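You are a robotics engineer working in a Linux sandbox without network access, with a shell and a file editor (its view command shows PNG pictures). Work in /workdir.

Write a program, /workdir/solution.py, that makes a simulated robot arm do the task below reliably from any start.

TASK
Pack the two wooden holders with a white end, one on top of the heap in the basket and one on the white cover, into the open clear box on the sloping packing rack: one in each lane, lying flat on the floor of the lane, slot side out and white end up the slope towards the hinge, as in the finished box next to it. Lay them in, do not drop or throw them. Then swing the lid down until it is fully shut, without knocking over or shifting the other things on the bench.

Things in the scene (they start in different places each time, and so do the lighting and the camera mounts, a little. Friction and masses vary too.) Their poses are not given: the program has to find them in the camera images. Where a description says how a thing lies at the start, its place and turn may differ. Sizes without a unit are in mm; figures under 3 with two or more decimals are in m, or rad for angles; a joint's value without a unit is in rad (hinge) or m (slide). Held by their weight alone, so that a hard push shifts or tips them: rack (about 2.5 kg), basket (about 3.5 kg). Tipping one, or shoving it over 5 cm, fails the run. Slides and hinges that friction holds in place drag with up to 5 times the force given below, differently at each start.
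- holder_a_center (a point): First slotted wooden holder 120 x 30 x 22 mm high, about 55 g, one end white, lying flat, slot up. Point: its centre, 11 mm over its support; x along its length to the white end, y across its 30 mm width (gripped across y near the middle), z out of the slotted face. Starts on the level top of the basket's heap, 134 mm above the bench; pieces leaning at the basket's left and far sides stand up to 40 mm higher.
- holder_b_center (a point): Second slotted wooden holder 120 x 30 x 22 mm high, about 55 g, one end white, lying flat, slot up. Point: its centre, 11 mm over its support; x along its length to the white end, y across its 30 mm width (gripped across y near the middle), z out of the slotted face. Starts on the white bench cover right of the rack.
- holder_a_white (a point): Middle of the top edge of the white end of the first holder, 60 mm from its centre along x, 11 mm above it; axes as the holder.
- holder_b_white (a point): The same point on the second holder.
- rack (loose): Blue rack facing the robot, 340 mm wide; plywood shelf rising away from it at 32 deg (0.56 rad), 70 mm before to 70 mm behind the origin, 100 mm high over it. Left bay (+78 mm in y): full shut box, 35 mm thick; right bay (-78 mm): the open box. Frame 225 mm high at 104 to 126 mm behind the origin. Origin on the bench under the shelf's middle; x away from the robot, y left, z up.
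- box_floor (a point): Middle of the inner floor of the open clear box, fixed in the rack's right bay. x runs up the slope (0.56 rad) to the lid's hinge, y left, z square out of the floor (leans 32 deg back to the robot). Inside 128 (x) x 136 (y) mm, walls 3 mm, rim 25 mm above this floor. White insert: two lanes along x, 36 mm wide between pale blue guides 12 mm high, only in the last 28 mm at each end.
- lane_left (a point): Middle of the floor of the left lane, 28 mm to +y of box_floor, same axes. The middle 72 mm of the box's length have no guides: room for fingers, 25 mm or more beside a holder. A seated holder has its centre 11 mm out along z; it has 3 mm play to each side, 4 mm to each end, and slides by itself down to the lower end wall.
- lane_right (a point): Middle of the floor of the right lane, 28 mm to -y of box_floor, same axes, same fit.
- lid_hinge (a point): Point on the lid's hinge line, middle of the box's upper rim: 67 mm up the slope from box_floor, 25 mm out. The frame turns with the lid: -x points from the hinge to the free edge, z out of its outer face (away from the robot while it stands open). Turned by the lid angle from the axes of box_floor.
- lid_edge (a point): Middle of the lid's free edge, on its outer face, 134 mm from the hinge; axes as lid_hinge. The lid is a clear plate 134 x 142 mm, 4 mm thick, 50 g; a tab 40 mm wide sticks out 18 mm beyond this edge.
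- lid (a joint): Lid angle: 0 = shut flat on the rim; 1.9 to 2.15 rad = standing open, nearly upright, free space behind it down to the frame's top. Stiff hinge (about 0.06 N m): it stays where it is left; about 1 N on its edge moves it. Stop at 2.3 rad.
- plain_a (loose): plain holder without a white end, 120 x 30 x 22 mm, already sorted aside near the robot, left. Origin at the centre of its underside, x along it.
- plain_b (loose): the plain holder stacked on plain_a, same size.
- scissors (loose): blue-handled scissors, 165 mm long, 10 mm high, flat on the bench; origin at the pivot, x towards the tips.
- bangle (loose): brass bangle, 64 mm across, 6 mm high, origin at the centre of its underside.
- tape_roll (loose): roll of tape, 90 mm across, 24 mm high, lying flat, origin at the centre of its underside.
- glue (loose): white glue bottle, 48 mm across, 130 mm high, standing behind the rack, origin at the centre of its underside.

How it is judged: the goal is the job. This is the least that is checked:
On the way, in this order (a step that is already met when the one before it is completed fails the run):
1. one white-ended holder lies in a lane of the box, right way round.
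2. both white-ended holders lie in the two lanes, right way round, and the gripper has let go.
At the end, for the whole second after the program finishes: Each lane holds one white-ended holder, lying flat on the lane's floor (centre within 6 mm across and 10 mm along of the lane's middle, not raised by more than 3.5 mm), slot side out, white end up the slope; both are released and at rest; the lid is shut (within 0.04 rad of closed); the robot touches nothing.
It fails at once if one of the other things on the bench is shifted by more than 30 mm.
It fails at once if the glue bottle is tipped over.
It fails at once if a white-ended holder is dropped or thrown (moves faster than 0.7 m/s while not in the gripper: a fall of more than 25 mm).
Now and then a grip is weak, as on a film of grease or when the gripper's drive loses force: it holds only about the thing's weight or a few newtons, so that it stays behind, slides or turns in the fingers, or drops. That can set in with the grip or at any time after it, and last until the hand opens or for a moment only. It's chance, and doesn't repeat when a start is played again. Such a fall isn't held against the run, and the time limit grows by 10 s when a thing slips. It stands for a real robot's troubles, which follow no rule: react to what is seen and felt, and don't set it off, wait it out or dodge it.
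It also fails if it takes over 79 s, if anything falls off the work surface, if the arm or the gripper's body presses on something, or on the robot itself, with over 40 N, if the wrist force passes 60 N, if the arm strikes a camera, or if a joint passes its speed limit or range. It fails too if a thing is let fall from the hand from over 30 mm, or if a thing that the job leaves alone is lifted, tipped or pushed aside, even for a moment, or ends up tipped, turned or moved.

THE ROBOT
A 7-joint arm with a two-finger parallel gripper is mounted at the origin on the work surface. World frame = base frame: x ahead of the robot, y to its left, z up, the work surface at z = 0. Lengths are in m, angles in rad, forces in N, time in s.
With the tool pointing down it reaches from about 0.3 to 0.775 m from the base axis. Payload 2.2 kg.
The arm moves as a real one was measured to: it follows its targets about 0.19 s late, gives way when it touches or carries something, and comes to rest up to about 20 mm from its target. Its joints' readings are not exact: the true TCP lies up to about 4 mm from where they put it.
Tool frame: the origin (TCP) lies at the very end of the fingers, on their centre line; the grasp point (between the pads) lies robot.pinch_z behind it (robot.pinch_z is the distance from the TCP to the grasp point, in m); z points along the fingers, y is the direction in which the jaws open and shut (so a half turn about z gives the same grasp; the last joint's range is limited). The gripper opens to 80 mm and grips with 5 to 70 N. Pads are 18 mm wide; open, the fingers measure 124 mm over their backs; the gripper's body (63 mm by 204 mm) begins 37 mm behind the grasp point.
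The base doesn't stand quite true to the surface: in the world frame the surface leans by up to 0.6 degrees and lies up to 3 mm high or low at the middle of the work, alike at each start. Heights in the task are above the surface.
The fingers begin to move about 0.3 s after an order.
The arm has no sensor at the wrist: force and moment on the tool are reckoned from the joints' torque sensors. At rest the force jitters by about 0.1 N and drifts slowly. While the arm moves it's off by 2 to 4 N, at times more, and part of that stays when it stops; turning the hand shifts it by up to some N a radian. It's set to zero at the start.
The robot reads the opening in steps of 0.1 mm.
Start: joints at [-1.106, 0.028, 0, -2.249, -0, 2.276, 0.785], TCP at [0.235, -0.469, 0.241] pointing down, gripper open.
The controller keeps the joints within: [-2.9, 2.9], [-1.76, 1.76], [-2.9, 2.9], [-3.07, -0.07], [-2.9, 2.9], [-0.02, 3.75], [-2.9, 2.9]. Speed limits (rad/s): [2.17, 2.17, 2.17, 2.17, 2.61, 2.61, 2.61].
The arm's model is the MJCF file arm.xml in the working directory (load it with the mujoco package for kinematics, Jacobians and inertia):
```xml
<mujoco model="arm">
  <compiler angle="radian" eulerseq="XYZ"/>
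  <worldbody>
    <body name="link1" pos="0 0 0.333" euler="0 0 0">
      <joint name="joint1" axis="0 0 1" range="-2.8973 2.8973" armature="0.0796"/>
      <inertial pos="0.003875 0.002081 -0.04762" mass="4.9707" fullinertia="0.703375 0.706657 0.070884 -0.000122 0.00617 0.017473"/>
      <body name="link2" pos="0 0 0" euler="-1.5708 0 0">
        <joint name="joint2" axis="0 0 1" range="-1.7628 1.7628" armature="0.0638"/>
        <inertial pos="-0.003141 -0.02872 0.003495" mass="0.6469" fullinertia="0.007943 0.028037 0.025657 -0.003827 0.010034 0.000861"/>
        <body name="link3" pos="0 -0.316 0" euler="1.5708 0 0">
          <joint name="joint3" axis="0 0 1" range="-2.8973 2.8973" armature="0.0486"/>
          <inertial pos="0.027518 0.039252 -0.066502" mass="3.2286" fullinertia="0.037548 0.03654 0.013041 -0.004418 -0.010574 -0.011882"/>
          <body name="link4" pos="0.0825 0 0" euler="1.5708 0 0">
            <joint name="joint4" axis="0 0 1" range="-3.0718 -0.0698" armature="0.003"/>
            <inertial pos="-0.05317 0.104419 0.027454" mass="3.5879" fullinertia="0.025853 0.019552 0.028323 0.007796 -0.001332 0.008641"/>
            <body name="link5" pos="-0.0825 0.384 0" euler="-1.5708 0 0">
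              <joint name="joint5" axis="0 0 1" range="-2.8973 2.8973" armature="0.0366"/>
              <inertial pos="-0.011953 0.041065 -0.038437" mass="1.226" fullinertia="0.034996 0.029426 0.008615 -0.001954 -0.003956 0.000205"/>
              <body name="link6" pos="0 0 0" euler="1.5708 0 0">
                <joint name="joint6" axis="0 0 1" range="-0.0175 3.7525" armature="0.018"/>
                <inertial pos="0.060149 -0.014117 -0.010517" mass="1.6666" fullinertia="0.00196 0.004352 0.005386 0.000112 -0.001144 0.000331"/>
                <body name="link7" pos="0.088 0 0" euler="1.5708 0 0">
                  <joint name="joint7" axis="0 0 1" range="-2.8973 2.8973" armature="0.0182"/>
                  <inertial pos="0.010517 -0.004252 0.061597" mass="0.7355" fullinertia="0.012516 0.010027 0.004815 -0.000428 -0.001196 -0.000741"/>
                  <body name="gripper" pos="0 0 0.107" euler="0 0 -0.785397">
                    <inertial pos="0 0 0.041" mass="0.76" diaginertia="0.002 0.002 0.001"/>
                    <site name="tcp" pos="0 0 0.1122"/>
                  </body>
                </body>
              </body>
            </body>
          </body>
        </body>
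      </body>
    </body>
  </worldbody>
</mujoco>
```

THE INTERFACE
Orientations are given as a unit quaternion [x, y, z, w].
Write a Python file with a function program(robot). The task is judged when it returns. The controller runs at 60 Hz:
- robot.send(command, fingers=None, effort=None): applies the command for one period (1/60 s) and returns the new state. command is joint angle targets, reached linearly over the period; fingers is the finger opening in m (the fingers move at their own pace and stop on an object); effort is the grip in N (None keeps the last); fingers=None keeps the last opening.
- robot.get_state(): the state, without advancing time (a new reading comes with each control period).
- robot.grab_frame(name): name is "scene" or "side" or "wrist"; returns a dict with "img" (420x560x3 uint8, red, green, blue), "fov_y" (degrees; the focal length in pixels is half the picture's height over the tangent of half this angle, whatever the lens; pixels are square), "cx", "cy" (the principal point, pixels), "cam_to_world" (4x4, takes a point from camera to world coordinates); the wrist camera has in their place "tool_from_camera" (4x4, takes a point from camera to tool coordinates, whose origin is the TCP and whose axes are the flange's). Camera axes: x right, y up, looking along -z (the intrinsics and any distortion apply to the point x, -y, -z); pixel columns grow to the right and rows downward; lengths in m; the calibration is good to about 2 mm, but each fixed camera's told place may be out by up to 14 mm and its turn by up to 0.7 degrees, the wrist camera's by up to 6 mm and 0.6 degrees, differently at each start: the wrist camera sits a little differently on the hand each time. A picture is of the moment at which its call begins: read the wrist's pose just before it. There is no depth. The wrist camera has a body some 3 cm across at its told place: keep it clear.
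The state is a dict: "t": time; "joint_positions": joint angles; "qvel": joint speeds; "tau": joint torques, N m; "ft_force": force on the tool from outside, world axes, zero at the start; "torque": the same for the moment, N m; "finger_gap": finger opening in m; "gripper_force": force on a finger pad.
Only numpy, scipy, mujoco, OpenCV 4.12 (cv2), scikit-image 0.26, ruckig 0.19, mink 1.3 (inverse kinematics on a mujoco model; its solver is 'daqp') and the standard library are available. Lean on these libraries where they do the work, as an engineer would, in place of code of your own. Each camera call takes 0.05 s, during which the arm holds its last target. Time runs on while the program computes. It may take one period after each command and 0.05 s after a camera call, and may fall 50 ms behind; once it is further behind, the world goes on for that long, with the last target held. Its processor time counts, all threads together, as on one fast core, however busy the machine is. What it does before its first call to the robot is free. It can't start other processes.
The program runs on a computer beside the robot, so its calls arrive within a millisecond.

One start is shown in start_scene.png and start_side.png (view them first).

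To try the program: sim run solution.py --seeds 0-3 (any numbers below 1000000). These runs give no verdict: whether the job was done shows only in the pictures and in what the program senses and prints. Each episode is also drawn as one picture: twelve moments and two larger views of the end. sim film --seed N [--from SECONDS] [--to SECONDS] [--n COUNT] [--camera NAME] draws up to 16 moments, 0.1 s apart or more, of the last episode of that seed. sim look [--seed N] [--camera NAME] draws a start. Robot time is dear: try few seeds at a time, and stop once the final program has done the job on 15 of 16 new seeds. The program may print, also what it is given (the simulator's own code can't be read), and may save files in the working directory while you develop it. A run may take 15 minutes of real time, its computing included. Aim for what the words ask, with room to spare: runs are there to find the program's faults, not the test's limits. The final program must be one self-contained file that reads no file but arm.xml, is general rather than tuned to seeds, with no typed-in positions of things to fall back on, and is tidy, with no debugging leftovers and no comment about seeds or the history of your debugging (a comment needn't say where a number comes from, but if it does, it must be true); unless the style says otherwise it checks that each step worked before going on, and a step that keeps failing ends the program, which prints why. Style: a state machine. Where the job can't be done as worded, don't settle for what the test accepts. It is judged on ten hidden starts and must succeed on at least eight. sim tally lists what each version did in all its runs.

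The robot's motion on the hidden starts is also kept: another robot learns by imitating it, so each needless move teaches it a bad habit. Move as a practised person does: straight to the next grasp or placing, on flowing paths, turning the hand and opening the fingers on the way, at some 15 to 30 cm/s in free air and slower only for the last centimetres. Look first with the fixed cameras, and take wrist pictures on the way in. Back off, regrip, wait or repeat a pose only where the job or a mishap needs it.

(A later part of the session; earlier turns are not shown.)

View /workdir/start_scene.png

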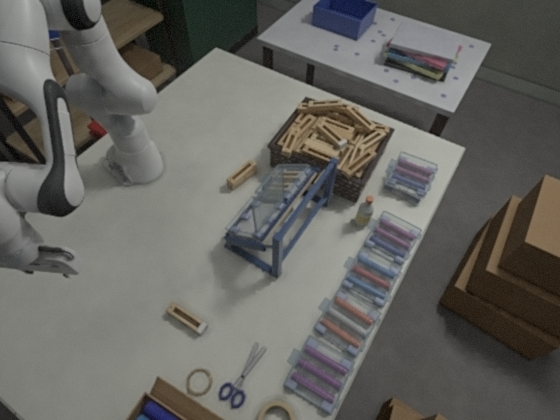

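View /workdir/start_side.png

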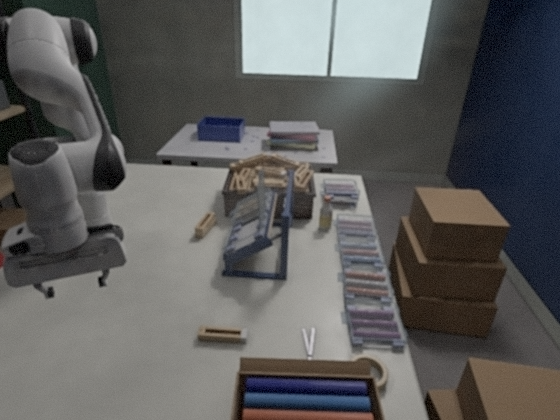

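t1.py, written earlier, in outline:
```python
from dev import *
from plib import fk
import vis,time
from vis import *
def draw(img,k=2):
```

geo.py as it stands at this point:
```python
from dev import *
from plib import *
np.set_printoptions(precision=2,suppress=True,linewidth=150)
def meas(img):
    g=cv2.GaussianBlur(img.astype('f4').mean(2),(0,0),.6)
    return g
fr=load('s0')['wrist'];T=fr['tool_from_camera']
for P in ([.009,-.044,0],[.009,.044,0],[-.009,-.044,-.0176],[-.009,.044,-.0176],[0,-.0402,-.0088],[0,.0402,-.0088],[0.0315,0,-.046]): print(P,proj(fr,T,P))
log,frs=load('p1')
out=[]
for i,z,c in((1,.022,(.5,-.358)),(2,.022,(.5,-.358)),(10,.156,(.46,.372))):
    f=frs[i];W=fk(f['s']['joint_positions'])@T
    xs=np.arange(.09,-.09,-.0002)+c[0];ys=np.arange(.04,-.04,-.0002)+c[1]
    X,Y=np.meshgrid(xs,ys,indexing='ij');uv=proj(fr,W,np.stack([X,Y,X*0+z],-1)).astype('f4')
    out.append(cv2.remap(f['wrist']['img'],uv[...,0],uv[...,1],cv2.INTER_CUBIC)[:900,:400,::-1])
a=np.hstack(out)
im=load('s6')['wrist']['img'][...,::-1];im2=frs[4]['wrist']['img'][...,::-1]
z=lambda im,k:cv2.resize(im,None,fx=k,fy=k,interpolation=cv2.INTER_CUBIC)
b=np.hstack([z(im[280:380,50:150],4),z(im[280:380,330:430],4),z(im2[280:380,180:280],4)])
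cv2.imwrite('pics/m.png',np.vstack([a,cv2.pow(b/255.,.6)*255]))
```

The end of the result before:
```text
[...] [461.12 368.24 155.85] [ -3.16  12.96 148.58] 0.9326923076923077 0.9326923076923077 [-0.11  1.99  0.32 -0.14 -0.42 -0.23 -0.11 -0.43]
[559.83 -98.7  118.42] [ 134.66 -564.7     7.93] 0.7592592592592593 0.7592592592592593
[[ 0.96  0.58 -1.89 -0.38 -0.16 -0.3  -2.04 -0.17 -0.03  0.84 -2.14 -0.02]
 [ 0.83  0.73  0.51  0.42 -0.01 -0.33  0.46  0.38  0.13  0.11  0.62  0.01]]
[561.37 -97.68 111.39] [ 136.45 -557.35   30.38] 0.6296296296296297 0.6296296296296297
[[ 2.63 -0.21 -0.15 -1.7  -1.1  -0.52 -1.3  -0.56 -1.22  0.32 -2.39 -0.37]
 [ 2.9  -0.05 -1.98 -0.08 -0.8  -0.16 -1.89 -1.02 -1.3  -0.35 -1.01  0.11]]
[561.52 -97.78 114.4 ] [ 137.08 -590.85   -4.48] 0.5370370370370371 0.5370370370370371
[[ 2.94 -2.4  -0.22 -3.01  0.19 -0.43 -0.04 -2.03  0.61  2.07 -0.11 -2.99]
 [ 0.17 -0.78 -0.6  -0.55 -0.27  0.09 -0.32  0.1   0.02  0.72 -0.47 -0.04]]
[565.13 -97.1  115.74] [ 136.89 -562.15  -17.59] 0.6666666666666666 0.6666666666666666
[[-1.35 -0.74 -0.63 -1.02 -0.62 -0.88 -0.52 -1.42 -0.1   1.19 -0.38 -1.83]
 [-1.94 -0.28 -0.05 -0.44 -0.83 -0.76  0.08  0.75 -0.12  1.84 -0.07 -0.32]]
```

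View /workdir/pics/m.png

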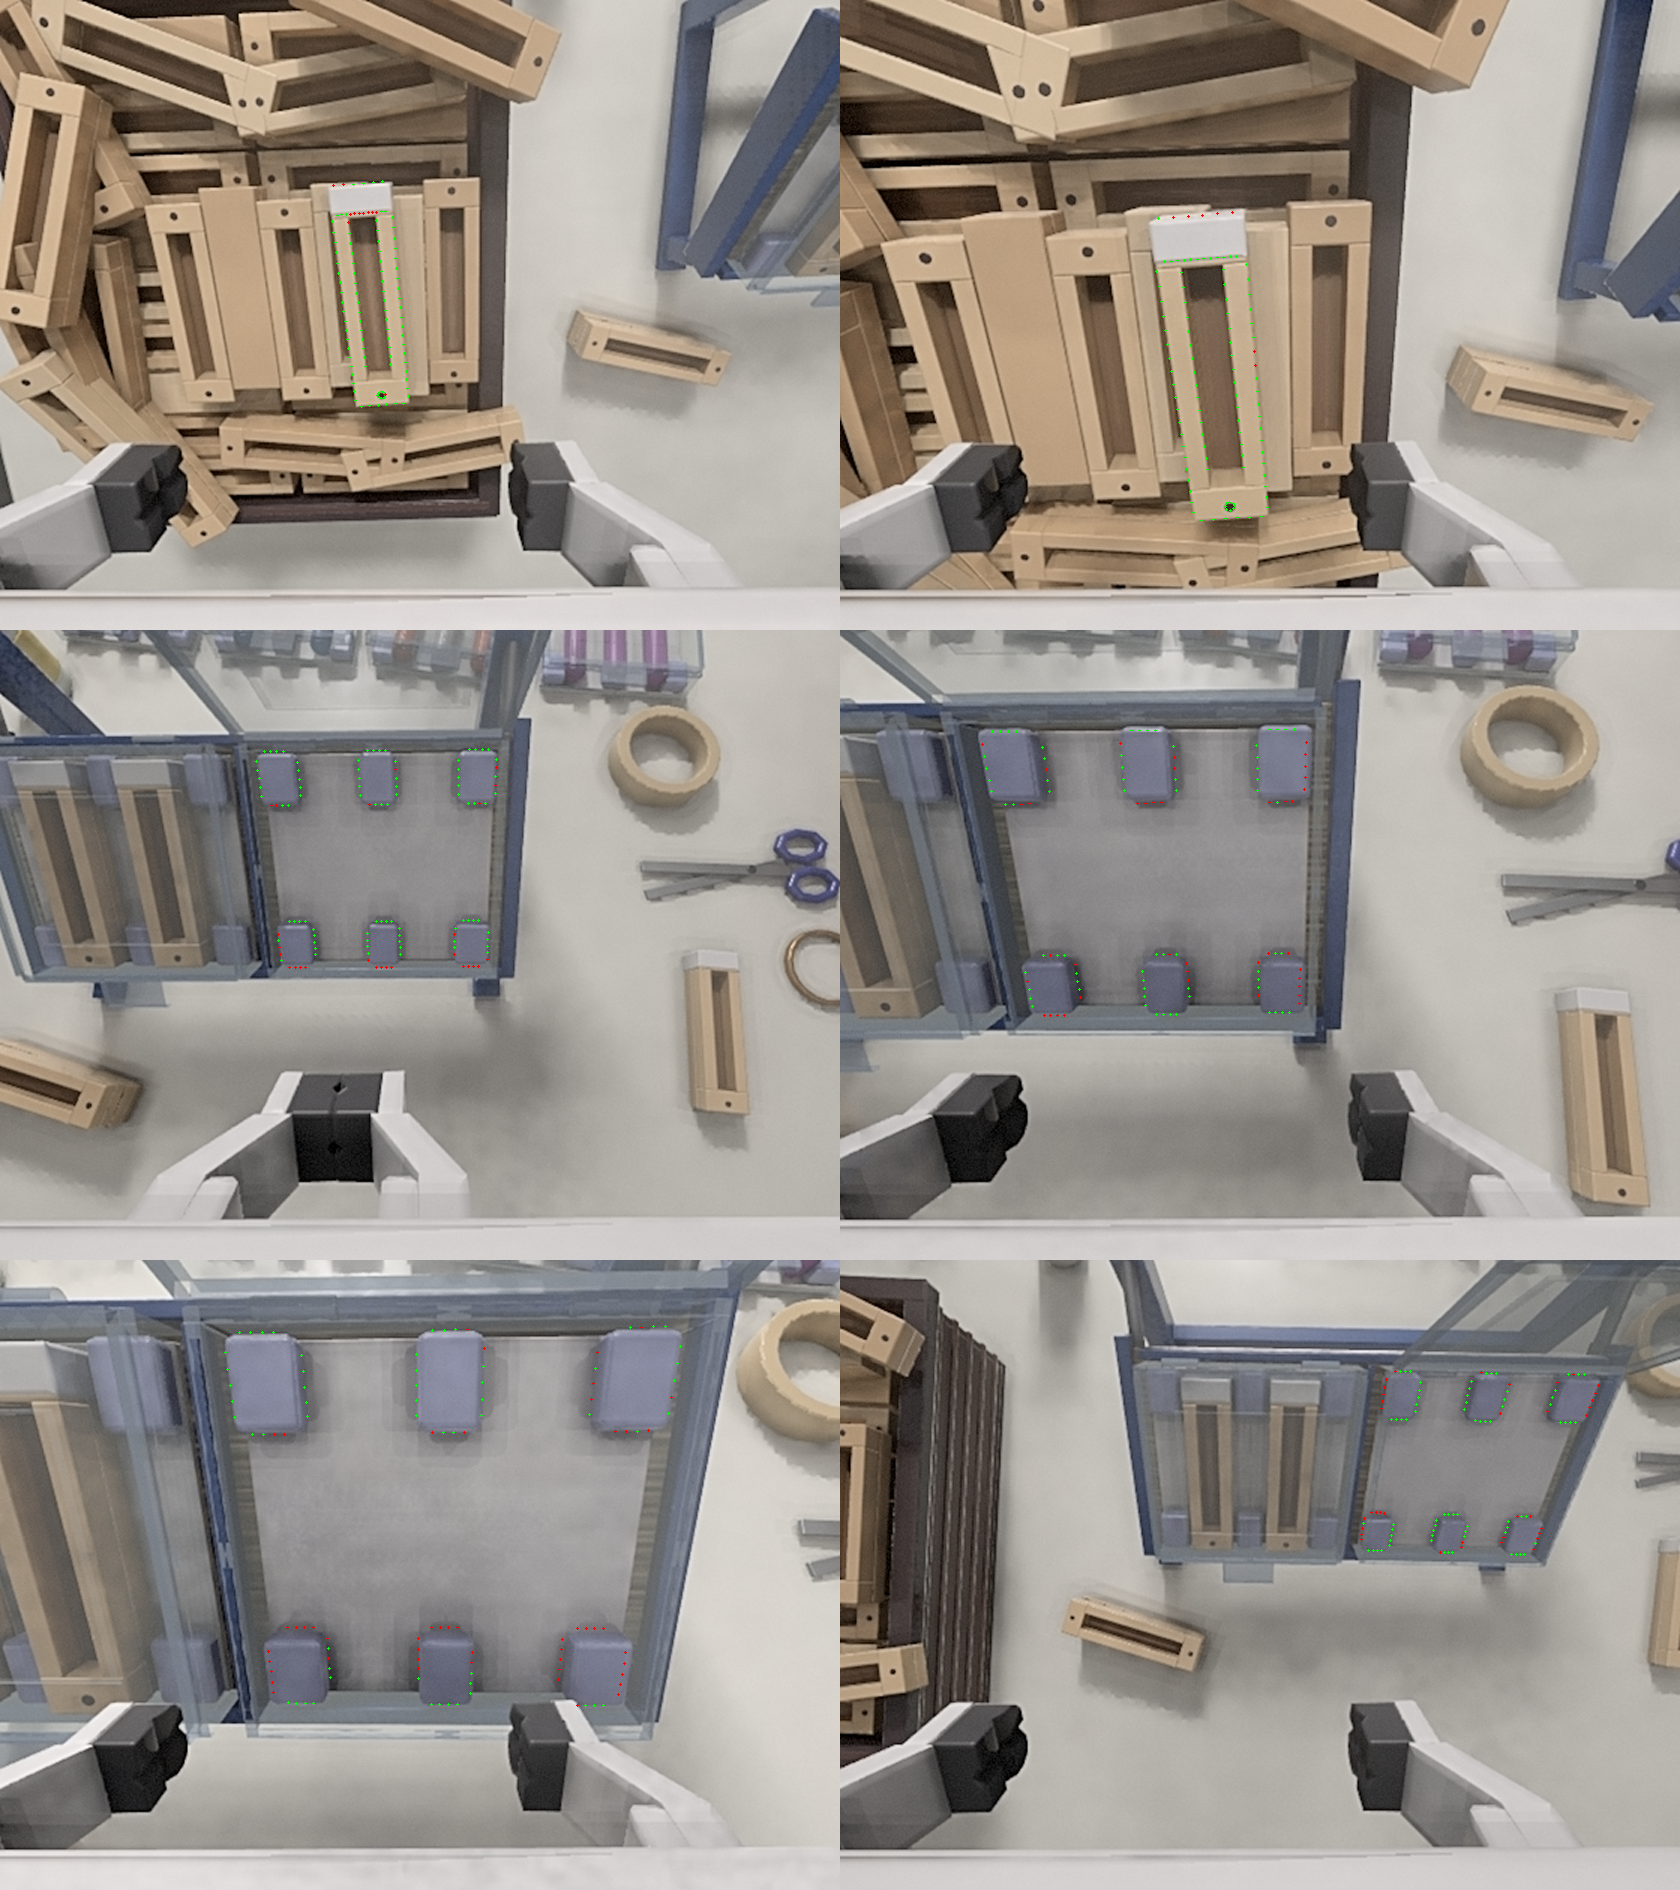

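```bash
cd /workdir; cat > t2.py <<'E'
from t1 import *
from scipy.optimize import least_squares
# direct pad features: top row, bottom row, innermost column, inner corner of the bottom edge
def feats(img):
    g=np.log(cv2.GaussianBlur(img.astype('f4').sum(2),(0,0),.7)+30);out=[]
    bg=np.median(g[280:360,200:280])
    m=(g<bg-.55).astype('u1');m[:262]=0
    return m
ims=[]
log,frs=load('p1')
L=[load(f's{s}')['wrist']['img'] for s in (1,4,6,8,9,10)]
for im in L:
    b=np.hstack([im[265:385,70:160],im[265:385,325:415]])[...,::-1]
    ims.append(cv2.resize((255*(b/255.)**.6).astype('u1'),None,fx=5,fy=5,interpolation=cv2.INTER_CUBIC))
m=np.vstack([np.hstack(ims[i*2:i*2+2]) for i in range(3)])
cv2.imwrite('pics/p.png',m)
E
python t2.py
```

View /workdir/pics/p.png

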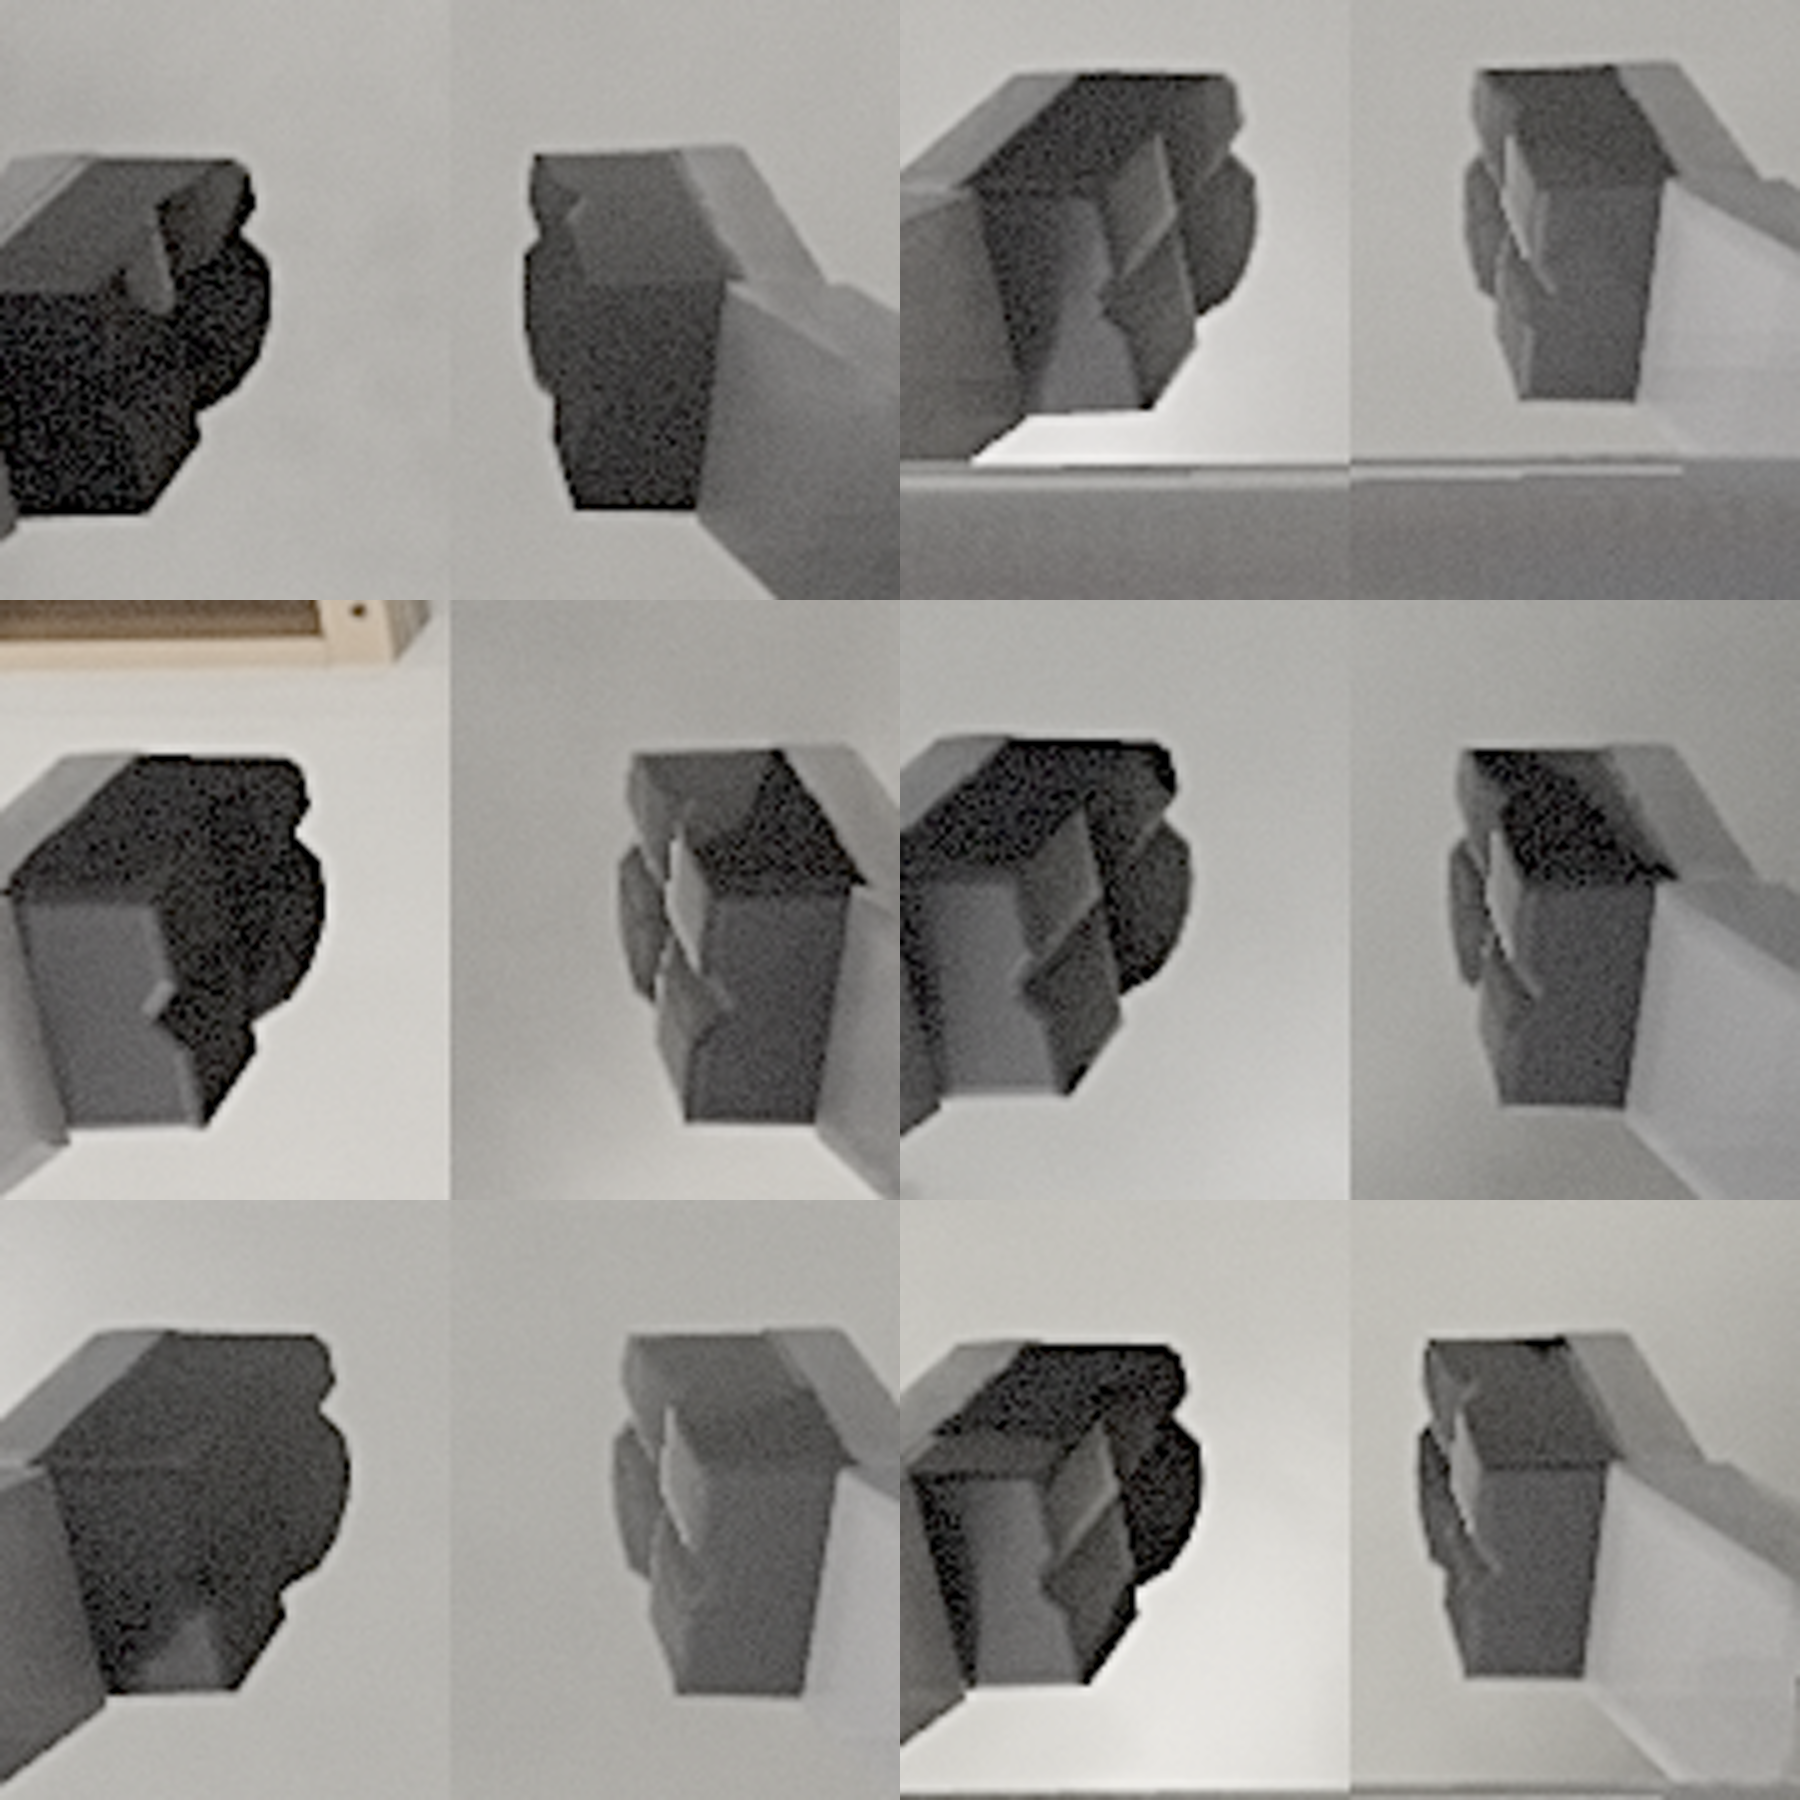

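```bash
cd /workdir; cat > bundle.py <<'E'
from t1 import *
from scipy.optimize import least_squares
def bundle(items,model,p0,psig,sig,rounds=3,k1=False,reaches=(5,3,3)):
    """items: [view,T,prior,extra,group]"""
    p=np.array(p0,float);kk=0
    for r in range(rounds):
        obs=[]
        for it in items:
            v,T,pr,ex,g=it
            it[1],a,b=fit_outline(v,T,model(p,ex),pr,sig,reaches);at,ac,miss,found,_=vis.DBG
            obs.append((at+ac*miss[:,None],ac,found))
        G=sorted({it[4] for it in items});base={it[4]:it[1] for it in items};prs={it[4]:it[2] for it in items}
        def res(x):
            pp=x[:len(p)];k=x[len(p)];out=[(pp-p0)/psig,[k/(1 if k1 else 1e-5)]]
            Ts={g:base[g]@nudge(x[len(p)+1+6*i:][:6]*1e-3) for i,g in enumerate(G)}
            for g in G: out.append(offset(Ts[g],prs[g])/sig)
            for it,(pt,ac,f) in zip(items,obs):
                v=it[0];u=v.project(Ts[it[4]],model(pp,it[3])[:,:3])-v.centre
                u=u*(1+k*(u**2).sum(1,keepdims=True)/v.focal**2)+v.centre
                out.append(((u-pt)*ac).sum(1)[f]*2)
            return np.concatenate(out)
        s=least_squares(res,np.r_[p,kk,np.zeros(6*len(G))],loss='soft_l1',max_nfev=12)
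        p=s.x[:len(p)];kk=s.x[len(p)]
        for it in items: it[1]=base[it[4]]@nudge(s.x[len(p)+1+6*G.index(it[4]):][:6]*1e-3)
        print(p,'k1 %.4f'%kk,'med res',np.median(np.abs(s.fun))/2,np.percentile(np.abs(s.fun),90)/2)
    return p
def padm(p,gap):
    a,h,zt,r1,r2,r3,zo,bk=np.array(p)*1e-3;parts=[]
    for s in (-1, 1):
        inner, near, far = s * gap / 2, s * (gap / 2 + 0.0015), s * (gap / 2 + 0.0065)
        parts += [edge((a, near, -zt), (a, far, -zo), (0.7, 0, 0.7), (1, 0, 0), 6),
                  edge((-a, near, -h), (-a, far, -h), (-1, 0, 0), (1, 0, 0), 6),
                  edge((-bk, inner, -0.016), (-bk, inner, -0.0115), (0, -s, 0), (1, 0, 0), 5),
                  edge((-.0025, inner, -r1), (-.005, inner, -r2), (0, -s, 0), (1, 0, 0), 4),
                  edge((.003, inner, -r1), (.005, inner, -r2), (0, -s, 0), (1, 0, 0), 2)]
    return np.vstack(parts)
if __name__=='__main__':
    log,frs=load('p1');p0=np.array([8.5,17.5,2,.2,1,0,1.5,8.5]);items=[]
    L=[(load(f's{s}'),s) for s in range(12)]+[(frs[i],1) for i in(1,2,3)]
    for d,g in L:
        v=View(d['wrist'],d['wrist']['tool_from_camera']);gap=d['s']['finger_gap']
        s=span(.0075,.0015);P=nudge(grid(s,s,s,[0],[0],[0]))
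        T=P[np.argmax(outline_score(v,P,padm(p0,gap),.001))]
        items.append([v,T,np.eye(4),gap,g])
    p=bundle(items,padm,p0,np.array([.5,1,2,.2,1,1,2,1]),np.array([.01]*3+[.006,.006,.01]))
    for it in items:
        C=np.linalg.inv(it[1])@it[0].pose;d=(C-it[0].pose)[:3,3]*1e3
        print(it[4],d,np.linalg.norm(d).round(1),offset(it[0].pose,C)[3:]*1e3,fit_outline(it[0],it[1],padm(p,it[3]),np.eye(4),np.ones(6)*.01,(3,))[1])
    pickle.dump(np.linalg.inv(items[1][1])@items[1][0].pose,open('data/C1.pkl','wb'))
E
python bundle.py
```

```text
[ 9.14 16.64  4.05  0.22  0.35  0.    3.8   8.29] k1 0.0000 med res 0.15461407729775345 0.49021636921787437
[ 9.14 16.47  3.89  0.24  0.34  0.    3.7   8.12] k1 0.0000 med res 0.11984543102377007 0.39838694682909875
[ 9.11 16.54  3.92  0.24  0.33  0.    3.74  8.15] k1 0.0000 med res 0.12680639844346553 0.3962258987593156
0 [ 4.72 -6.42  2.81] 8.5 [  0.42 -22.2   -0.12] 1.0
1 [3.58 2.79 2.02] 5.0 [ 2.65  1.21 -4.97] 0.9782608695652174
2 [ 6.08 -2.63  0.7 ] 6.7 [-1.21 -0.52  6.18] 1.0
3 [ 1.05 -3.08  3.37] 4.7 [  1.85 -10.22  -1.29] 0.9782608695652174
4 [ 0.75 -2.64 -3.81] 4.7 [-0.04 -8.53 -4.16] 1.0
5 [-2.33 -4.   -1.71] 4.9 [-0.12 -6.14  5.23] 1.0
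6 [ 1.46 -3.4   5.72] 6.8 [-1.78 -0.28 -4.31] 0.9565217391304348
7 [ 1.74 -0.78  2.21] 2.9 [ 0.26 -8.03 -1.5 ] 1.0
8 [ 3.16 -0.04  2.55] 4.1 [-2.89 -2.96  7.93] 0.9130434782608695
9 [ 1.7  -3.65  2.77] 4.9 [ 0.65  2.45 -0.94] 1.0
10 [ 5.23  1.77 -1.39] 5.7 [-1.81 -4.11 -4.37] 0.9565217391304348
11 [ 6.42 -3.73 -0.91] 7.5 [ 0.88 -3.14  6.2 ] 0.9565217391304348
1 [3.58 2.79 2.02] 5.0 [ 2.65  1.21 -4.97] 0.9782608695652174
1 [3.58 2.79 2.02] 5.0 [ 2.65  1.21 -4.97] 0.9782608695652174
1 [3.58 2.79 2.02] 5.0 [ 2.65  1.21 -4.97] 0.9565217391304348
```

```bash
cd /workdir; cat > b2.py <<'E'
from bundle import *
C=pickle.load(open('data/C1.pkl','rb'));log,frs=load('p1')
def gm(p,eye):
    xi,xo,w,yi,yo,zt,zb=np.array(p)*1e-3
    parts, tint = [], (0, 0, -1)
    for x0, x1 in ((-xo, -xi), (xi, xo)):
        for y0, y1 in ((-yo, -yi), (-w, w), (yi, yo)):
            for y, s in ((y0, -1), (y1, 1)):
                z = zb if s * (eye[1] - y) > 0 else zt
                parts.append(edge((x0 + 0.005, y, z), (x1 - 0.005, y, z), (0, s, 0), tint, 5))
            for x, s in ((x0, -1), (x1, 1)):
                z = zb if s * (eye[0] - x) > 0 else zt
                parts.append(edge((x, y0 + 0.005, z), (x, y1 - 0.005, z), (s, 0, 0), tint, 4))
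    return np.vstack(parts)
for same in(0,1):
  for k1 in(0,1):
    items=[];p0=np.array([36,64,10,46,66,11,1.])
    for i in(4,5,6,8):
        T=frame((.56,-.098,.108),.137,.56)
        v=View(frs[i]['wrist'],fk(frs[i]['s']['joint_positions'])@C);eye=(np.linalg.inv(T)@v.pose)[:3,3];o=gm(p0,eye)
        P=T@nudge(grid(span(.012,.002),span(.012,.002),span(.008,.004),[0],[0],[0]))
        T0=P[np.argmax(outline_score(v,P,o,.002))]
        items.append([v,T0,T,eye,0 if same else i])
    p=bundle(items,gm,p0,np.array([2,2,2,1,2,2,2]),np.array([.02]*3+[.03,.03,.05]),k1=k1)
    for it in items:
        T,a,b=fit_outline(it[0],it[1],gm(p,it[3]),it[2],np.array([.02]*3+[.02,.02,.05]),(3,3))
        print(T[:3,3]*1e3,Rotation.from_matrix(T[:3,:3]).as_euler('ZYX')*1e3,a)
def hm(p,_):
    cap,xe,xw,sy,y,dx,dr=np.array(p)*1e-3;z=.011
    parts = [edge((cap, -0.012, z), (cap, 0.012, z), (-1, 0, 0), (0, 1, 0), 12),
             edge((xe, -0.012, z), (xe, 0.012, z), (1, 0, 0), (0, 0, 0), 6),
             edge((-xw, -0.012, z), (-xw, 0.012, z), (-1, 0, 0), (0, 0, 0), 6)]
    for s in (-1, 1):
        parts += [edge((-0.036, s * sy, z), (0.042, s * sy, z), (0, s, 0), (1, 0, 0), 16),
                  edge((-0.056, s * y, z), (0.043, s * y, z), (0, s, 0), (0, 0, 0), 20)]
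    for a in np.arange(8) * np.pi / 4:
        c, s = np.cos(a), np.sin(a)
        parts.append([[dx + dr * c, dr * s, z, -s, c, 0, c, s, 0, 1, 0, 0]])
    return np.vstack(parts)
for same in (0,1):
  items=[];p0=np.array([46,60,60,7,15,-54,2.])
  for i,T in((1,frame((.5,-.358,.011))),(2,frame((.5,-.358,.011))),(3,frame((.5,-.358,.011))),(9,frame((.452,.368,.145),.1)),(10,frame((.452,.368,.145),.1))):
    v=View(frs[i]['wrist'],fk(frs[i]['s']['joint_positions'])@C);o=holder_outline()
    P=T@nudge(grid(span(.02,.003),span(.02,.003),[0],[0],[0],span(.1,.05)))
    T0=P[np.argmax(outline_score(v,P,o,.003))]
    T,a,b=fit_outline(v,T0,o,T0,np.array([.02,.02,.01,.01,.01,.1]))
    items.append([v,T,T0,0,(i>5) if same else i])
  p=bundle(items,hm,p0,np.array([2,1,.05,1,1,2,1]),np.array([.02]*3+[.02,.02,.05]))
  for it in items:
        T,a,b=fit_outline(it[0],it[1],hm(p,it[3]),it[2],np.array([.02]*3+[.02,.02,.05]),(3,3))
        print(T[:3,3]*1e3,Rotation.from_matrix(T[:3,:3]).as_euler('ZYX')*1e3,a)
E
python b2.py
```

```text
[35.84 64.35 10.08 45.48 67.63  8.36  3.78] k1 -0.0000 med res 0.17657946114877737 0.6330445250922674
[35.57 64.28 10.18 45.5  67.95  8.03  4.23] k1 -0.0000 med res 0.19099992163784807 0.6278612557002388
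[35.57 64.2  10.18 45.54 68.01  8.03  4.26] k1 -0.0000 med res 0.19568995265758266 0.7418000293731739
[ 559.88 -100.34  109.85] [ 131.27 -561.66    0.78] 0.9537037037037037
[ 559.86 -100.52  108.08] [ 134.98 -551.03   -9.66] 0.8888888888888888
[ 559.73 -100.    108.43] [ 131.52 -555.39    2.75] 0.7592592592592593
[561.45 -99.05 109.99] [ 126.82 -551.53   13.9 ] 0.9074074074074074
[35.93 64.57 10.07 45.44 67.7   8.43  3.89] k1 -0.0146 med res 0.1671662394046169 0.6390803638639768
[35.89 64.72 10.18 45.55 68.03  8.25  4.15] k1 -0.0088 med res 0.165382062201166 0.7162987461909556
[35.7  64.51 10.17 45.46 67.96  8.25  4.22] k1 -0.0160 med res 0.18376620891851278 0.6214060542670123
[ 559.9  -100.33  109.66] [ 131.03 -561.22    4.85] 0.8703703703703703
[ 560.02 -100.44  107.58] [ 133.65 -558.59   -5.03] 0.8333333333333334
[ 559.85 -100.06  107.89] [ 133.47 -562.73   -1.  ] 0.7314814814814815
[561.45 -99.09 110.11] [ 130.17 -558.92    7.32] 0.7777777777777778
[36.08 64.68 10.11 46.03 68.36  8.5   3.22] k1 0.0000 med res 0.43763175644930696 1.5719933800252355
[35.97 64.78 10.26 45.9  68.66  7.88  4.06] k1 0.0000 med res 0.36060744238968234 1.5079333737118907
[35.89 64.71 10.27 45.89 68.69  7.82  4.14] k1 0.0000 med res 0.36010779421321415 1.5197886328681403
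[560.7  -99.99 107.7 ] [ 131.26 -560.27    0.85] 0.9351851851851852
[ 560.3  -100.04  106.72] [ 134.91 -550.76   -9.46] 0.8703703703703703
[ 560.1  -100.02  107.33] [ 131.56 -553.82    3.02] 0.8148148148148148
[ 562.19 -100.3   107.13] [ 126.9  -552.42   14.1 ] 0.8148148148148148
[36.12 64.67 10.13 46.01 68.19  8.51  2.98] k1 0.0149 med res 0.4092327198730955 1.317944713378926
[36.05 64.7  10.28 45.93 68.61  7.79  3.57] k1 0.0134 med res 0.39246484837288625 1.4440152043289012
[35.97 64.85 10.31 45.95 68.72  7.73  4.18] k1 0.0132 med res 0.397316799887813 1.386166465743912
[560.84 -99.94 107.43] [ 131.44 -560.95    0.79] 0.9444444444444444
[560.44 -99.97 106.44] [ 134.37 -549.98   -8.09] 0.8703703703703703
[ 560.09 -100.05  107.23] [ 132.17 -553.91    1.46] 0.7314814814814815
[ 562.33 -100.49  106.83] [ 128.1  -551.9    12.74] 0.8611111111111112
[ 45.99  60.15  60.     6.79  14.9  -54.31   1.7 ] k1 -0.0000 med res 0.16387310318332243 0.5256589944582084
[ 45.87  60.19  60.     6.76  14.84 -54.27   1.71] k1 -0.0000 med res 0.1473089898720106 0.5274931380103716
[ 45.8   60.19  60.     6.76  14.84 -54.28   1.71] k1 -0.0000 med res 0.14608961941444465 0.4928807963710264
[ 494.69 -364.6    13.69] [35.49  6.39  2.51] 0.8269230769230769
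[ 495.62 -363.62   13.71] [38.39  5.76  3.85] 0.9230769230769231
[ 494.2  -364.53   13.94] [36.94 -1.41 -0.82] 0.8461538461538461
[457.2  365.51 153.29] [140.96   3.24  -0.49] 0.9326923076923077
[456.78 365.98 151.98] [144.1    5.77  -1.23] 0.9711538461538461
[ 46.85  61.08  60.     6.85  15.03 -54.18   1.73] k1 -0.0000 med res 0.406321076455805 1.004149638275437
[ 46.79  61.24  60.     6.82  14.94 -54.16   1.72] k1 -0.0000 med res 0.4310966205290679 0.9546373688359276
[ 46.78  61.28  60.     6.82  14.95 -54.16   1.72] k1 -0.0000 med res 0.4280822393935148 0.9802359350408228
[ 494.   -364.5    12.68] [35.7   3.28  3.92] 0.9134615384615384
[ 494.45 -363.58   12.55] [37.81  6.57  2.41] 0.9134615384615384
[ 493.73 -364.82   11.77] [36.95  0.25  0.3 ] 0.8461538461538461
[456.1  365.62 151.41] [140.99   2.01  -0.1 ] 0.9326923076923077
[455.6  365.97 150.84] [144.     4.52  -1.23] 0.9807692307692307
```

```bash
cd /workdir; cat > b3.py <<'E'
from bundle import *
C=pickle.load(open('data/C1.pkl','rb'));log,frs=load('p1')
def gm(p,eye):
    xi,xo,w,yi,yo,zt,zb,r,rb=np.array(p)*1e-3
    parts, tint = [], (0, 0, -1)
    def sil(c,s,k):
        z,rr=(zb,rb) if s*(eye[k]-c)>0 else (zt,r)
        c=c-s*rr; z=z+(rr if z==zb else -rr)
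        d=np.array([eye[2]-z,-(eye[k]-c)]);d*=s*rr/np.linalg.norm(d)
        return c+d[0],z+d[1]
    for x0, x1 in ((-xo, -xi), (xi, xo)):
        for y0, y1 in ((-yo, -yi), (-w, w), (yi, yo)):
            for y, s in ((y0, -1), (y1, 1)):
                y,z=sil(y,s,1)
                parts.append(edge((x0 + 0.006, y, z), (x1 - 0.006, y, z), (0, s, 0), tint, 5))
            for x, s in ((x0, -1), (x1, 1)):
                x,z=sil(x,s,0)
                parts.append(edge((x, y0 + 0.006, z), (x, y1 - 0.006, z), (s, 0, 0), tint, 4))
    return np.vstack(parts)
for same in(0,1):
    items=[];p0=np.array([36,64,10,46,68,12,0.,3,3]);ims=[]
    for i in(4,5,6,8):
        T=frame((.56,-.1,.108),.132,.56)
        v=View(frs[i]['wrist'],fk(frs[i]['s']['joint_positions'])@C);eye=(np.linalg.inv(T)@v.pose)[:3,3];o=gm(p0,eye)
        P=T@nudge(grid(span(.012,.002),span(.012,.002),span(.008,.004),[0],[0],[0]))
        T0=P[np.argmax(outline_score(v,P,o,.002))]
        items.append([v,T0,T,eye,0 if same else i])
    p=bundle(items,gm,p0,np.array([2,2,2,.3,2,.1,2,2,2]),np.array([.02]*3+[.03,.03,.05]))
    for it,i in zip(items,(4,5,6,8)):
        T,a,b=fit_outline(it[0],it[1],gm(p,it[3]),it[2],np.array([.02]*3+[.02,.02,.05]),(3,3))
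        print(T[:3,3]*1e3,Rotation.from_matrix(T[:3,:3]).as_euler('ZYX')*1e3,a);print(np.array([np.median(x) for x in np.split(vis.DBG[4],np.cumsum([5,5,4,4]*6)[:-1])]).reshape(2,-1),vis.DBG[3].mean())
        ims.append(draw(frs[i]['wrist']['img'],3))
cv2.imwrite('pics/m.png',ims[2][:1000])
E
python b3.py
```

```text
[36.04 64.31 10.27 45.96 68.57 12.    0.13  4.77  4.06] k1 -0.0000 med res 0.1621101959683939 0.6879408436529911
[36.   64.51 10.33 45.95 68.73 12.    0.61  4.13  4.7 ] k1 -0.0000 med res 0.14859780060388653 0.7651630176136014
[35.9  64.86 10.4  45.93 68.93 12.    0.62  4.37  5.34] k1 -0.0000 med res 0.18449744496581355 0.6714364840243747
[561.33 -99.86 106.59] [ 131.07 -558.93   -0.01] 0.9629629629629629
[[-0.16 -0.01 -0.16 -0.52 -0.08 -0.05 -0.12 -0.33 -0.06  0.03 -0.05 -0.13]
 [-0.23 -0.14  0.3   0.62  0.09 -0.04  0.22  0.75 -0.01 -0.15  0.33  0.67]] 0.9629629629629629
[560.39 -99.82 106.7 ] [ 132.77 -560.45   12.06] 0.8518518518518519
[[-0.26  0.05  0.15 -0.39 -0.06 -0.41 -0.32  0.14  0.31  0.75 -0.63 -0.05]
 [-0.2  -0.04  0.13  0.2   0.2  -0.25  0.15  0.67  2.08  0.32  0.85 -0.39]] 0.8518518518518519
[560.7  -99.93 106.24] [ 131.63 -553.48    2.38] 0.7870370370370371
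[[ 0.82 -0.15  0.04 -0.08  0.25 -0.07  0.02 -0.07 -1.63  0.06 -0.23 -0.16]
 [-0.13  0.15 -0.06  0.13 -0.06 -0.22  0.71  0.46  0.03 -0.04 -0.07 -0.07]] 0.7962962962962963
[ 562.69 -100.48  106.41] [ 129.87 -554.12    6.12] 0.8981481481481481
[[-1.43 -0.09  0.04  0.03  0.34  0.04 -0.15 -0.12  0.15  0.31 -0.3  -0.15]
 [-1.29 -0.02  0.07 -0.02  0.65  0.2   0.21  1.04  0.29  0.68 -0.18 -0.09]] 0.8981481481481481
[36.12 64.35 10.27 45.93 68.58 12.02 -0.05  6.44  2.75] k1 0.0000 med res 0.2811696870628834 1.5237839522124446
[35.94 64.68 10.49 45.74 68.9  12.   -4.23 13.04  3.35] k1 0.0000 med res 0.2877429876241909 1.3250997271098959
[36.   64.8  10.48 45.8  68.92 12.01 -3.98 13.07  3.29] k1 0.0000 med res 0.2780223205360829 1.352418099243981
[ 557.6  -100.4   113.06] [ 130.92 -557.84   -0.93] 0.9259259259259259
[[-0.15 -0.03 -0.1  -0.26 -0.12  0.   -0.03 -0.07  0.1   0.    0.08 -0.05]
 [-0.19 -0.15  0.69  0.48  0.01 -0.01  0.67  0.63  0.03 -0.11  0.97  0.55]] 0.9259259259259259
[ 556.92 -100.46  112.77] [ 132.   -562.19    7.88] 0.8333333333333334
[[-0.15 -0.16  0.14 -0.11 -0.19 -0.32 -0.12  0.28  0.23  0.65 -0.2  -0.05]
 [-0.25  0.    0.58  0.15  0.14 -0.07  0.73  0.7   2.13  0.21  1.47 -0.52]] 0.8333333333333334
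[ 557.44 -100.38  112.29] [ 131.02 -554.81    4.65] 0.7777777777777778
[[ 0.76 -0.24  0.06 -0.09  0.15 -0.39 -0.03 -0.08 -1.62  0.07 -0.3  -0.12]
 [-0.21  0.11  0.41  0.03  0.14 -0.18  0.11  0.2  -0.22  0.17 -0.89 -0.12]] 0.7777777777777778
[ 559.51 -101.34  110.8 ] [ 130.19 -554.96    2.21] 0.7870370370370371
[[-1.51 -0.11  0.09  0.24  0.42  0.01 -0.01  0.07  0.26  0.19 -0.09 -0.02]
 [-1.33  0.09  0.19  0.51  0.69  0.24  0.35  1.62  0.51  0.78 -0.03  0.42]] 0.8055555555555556
```

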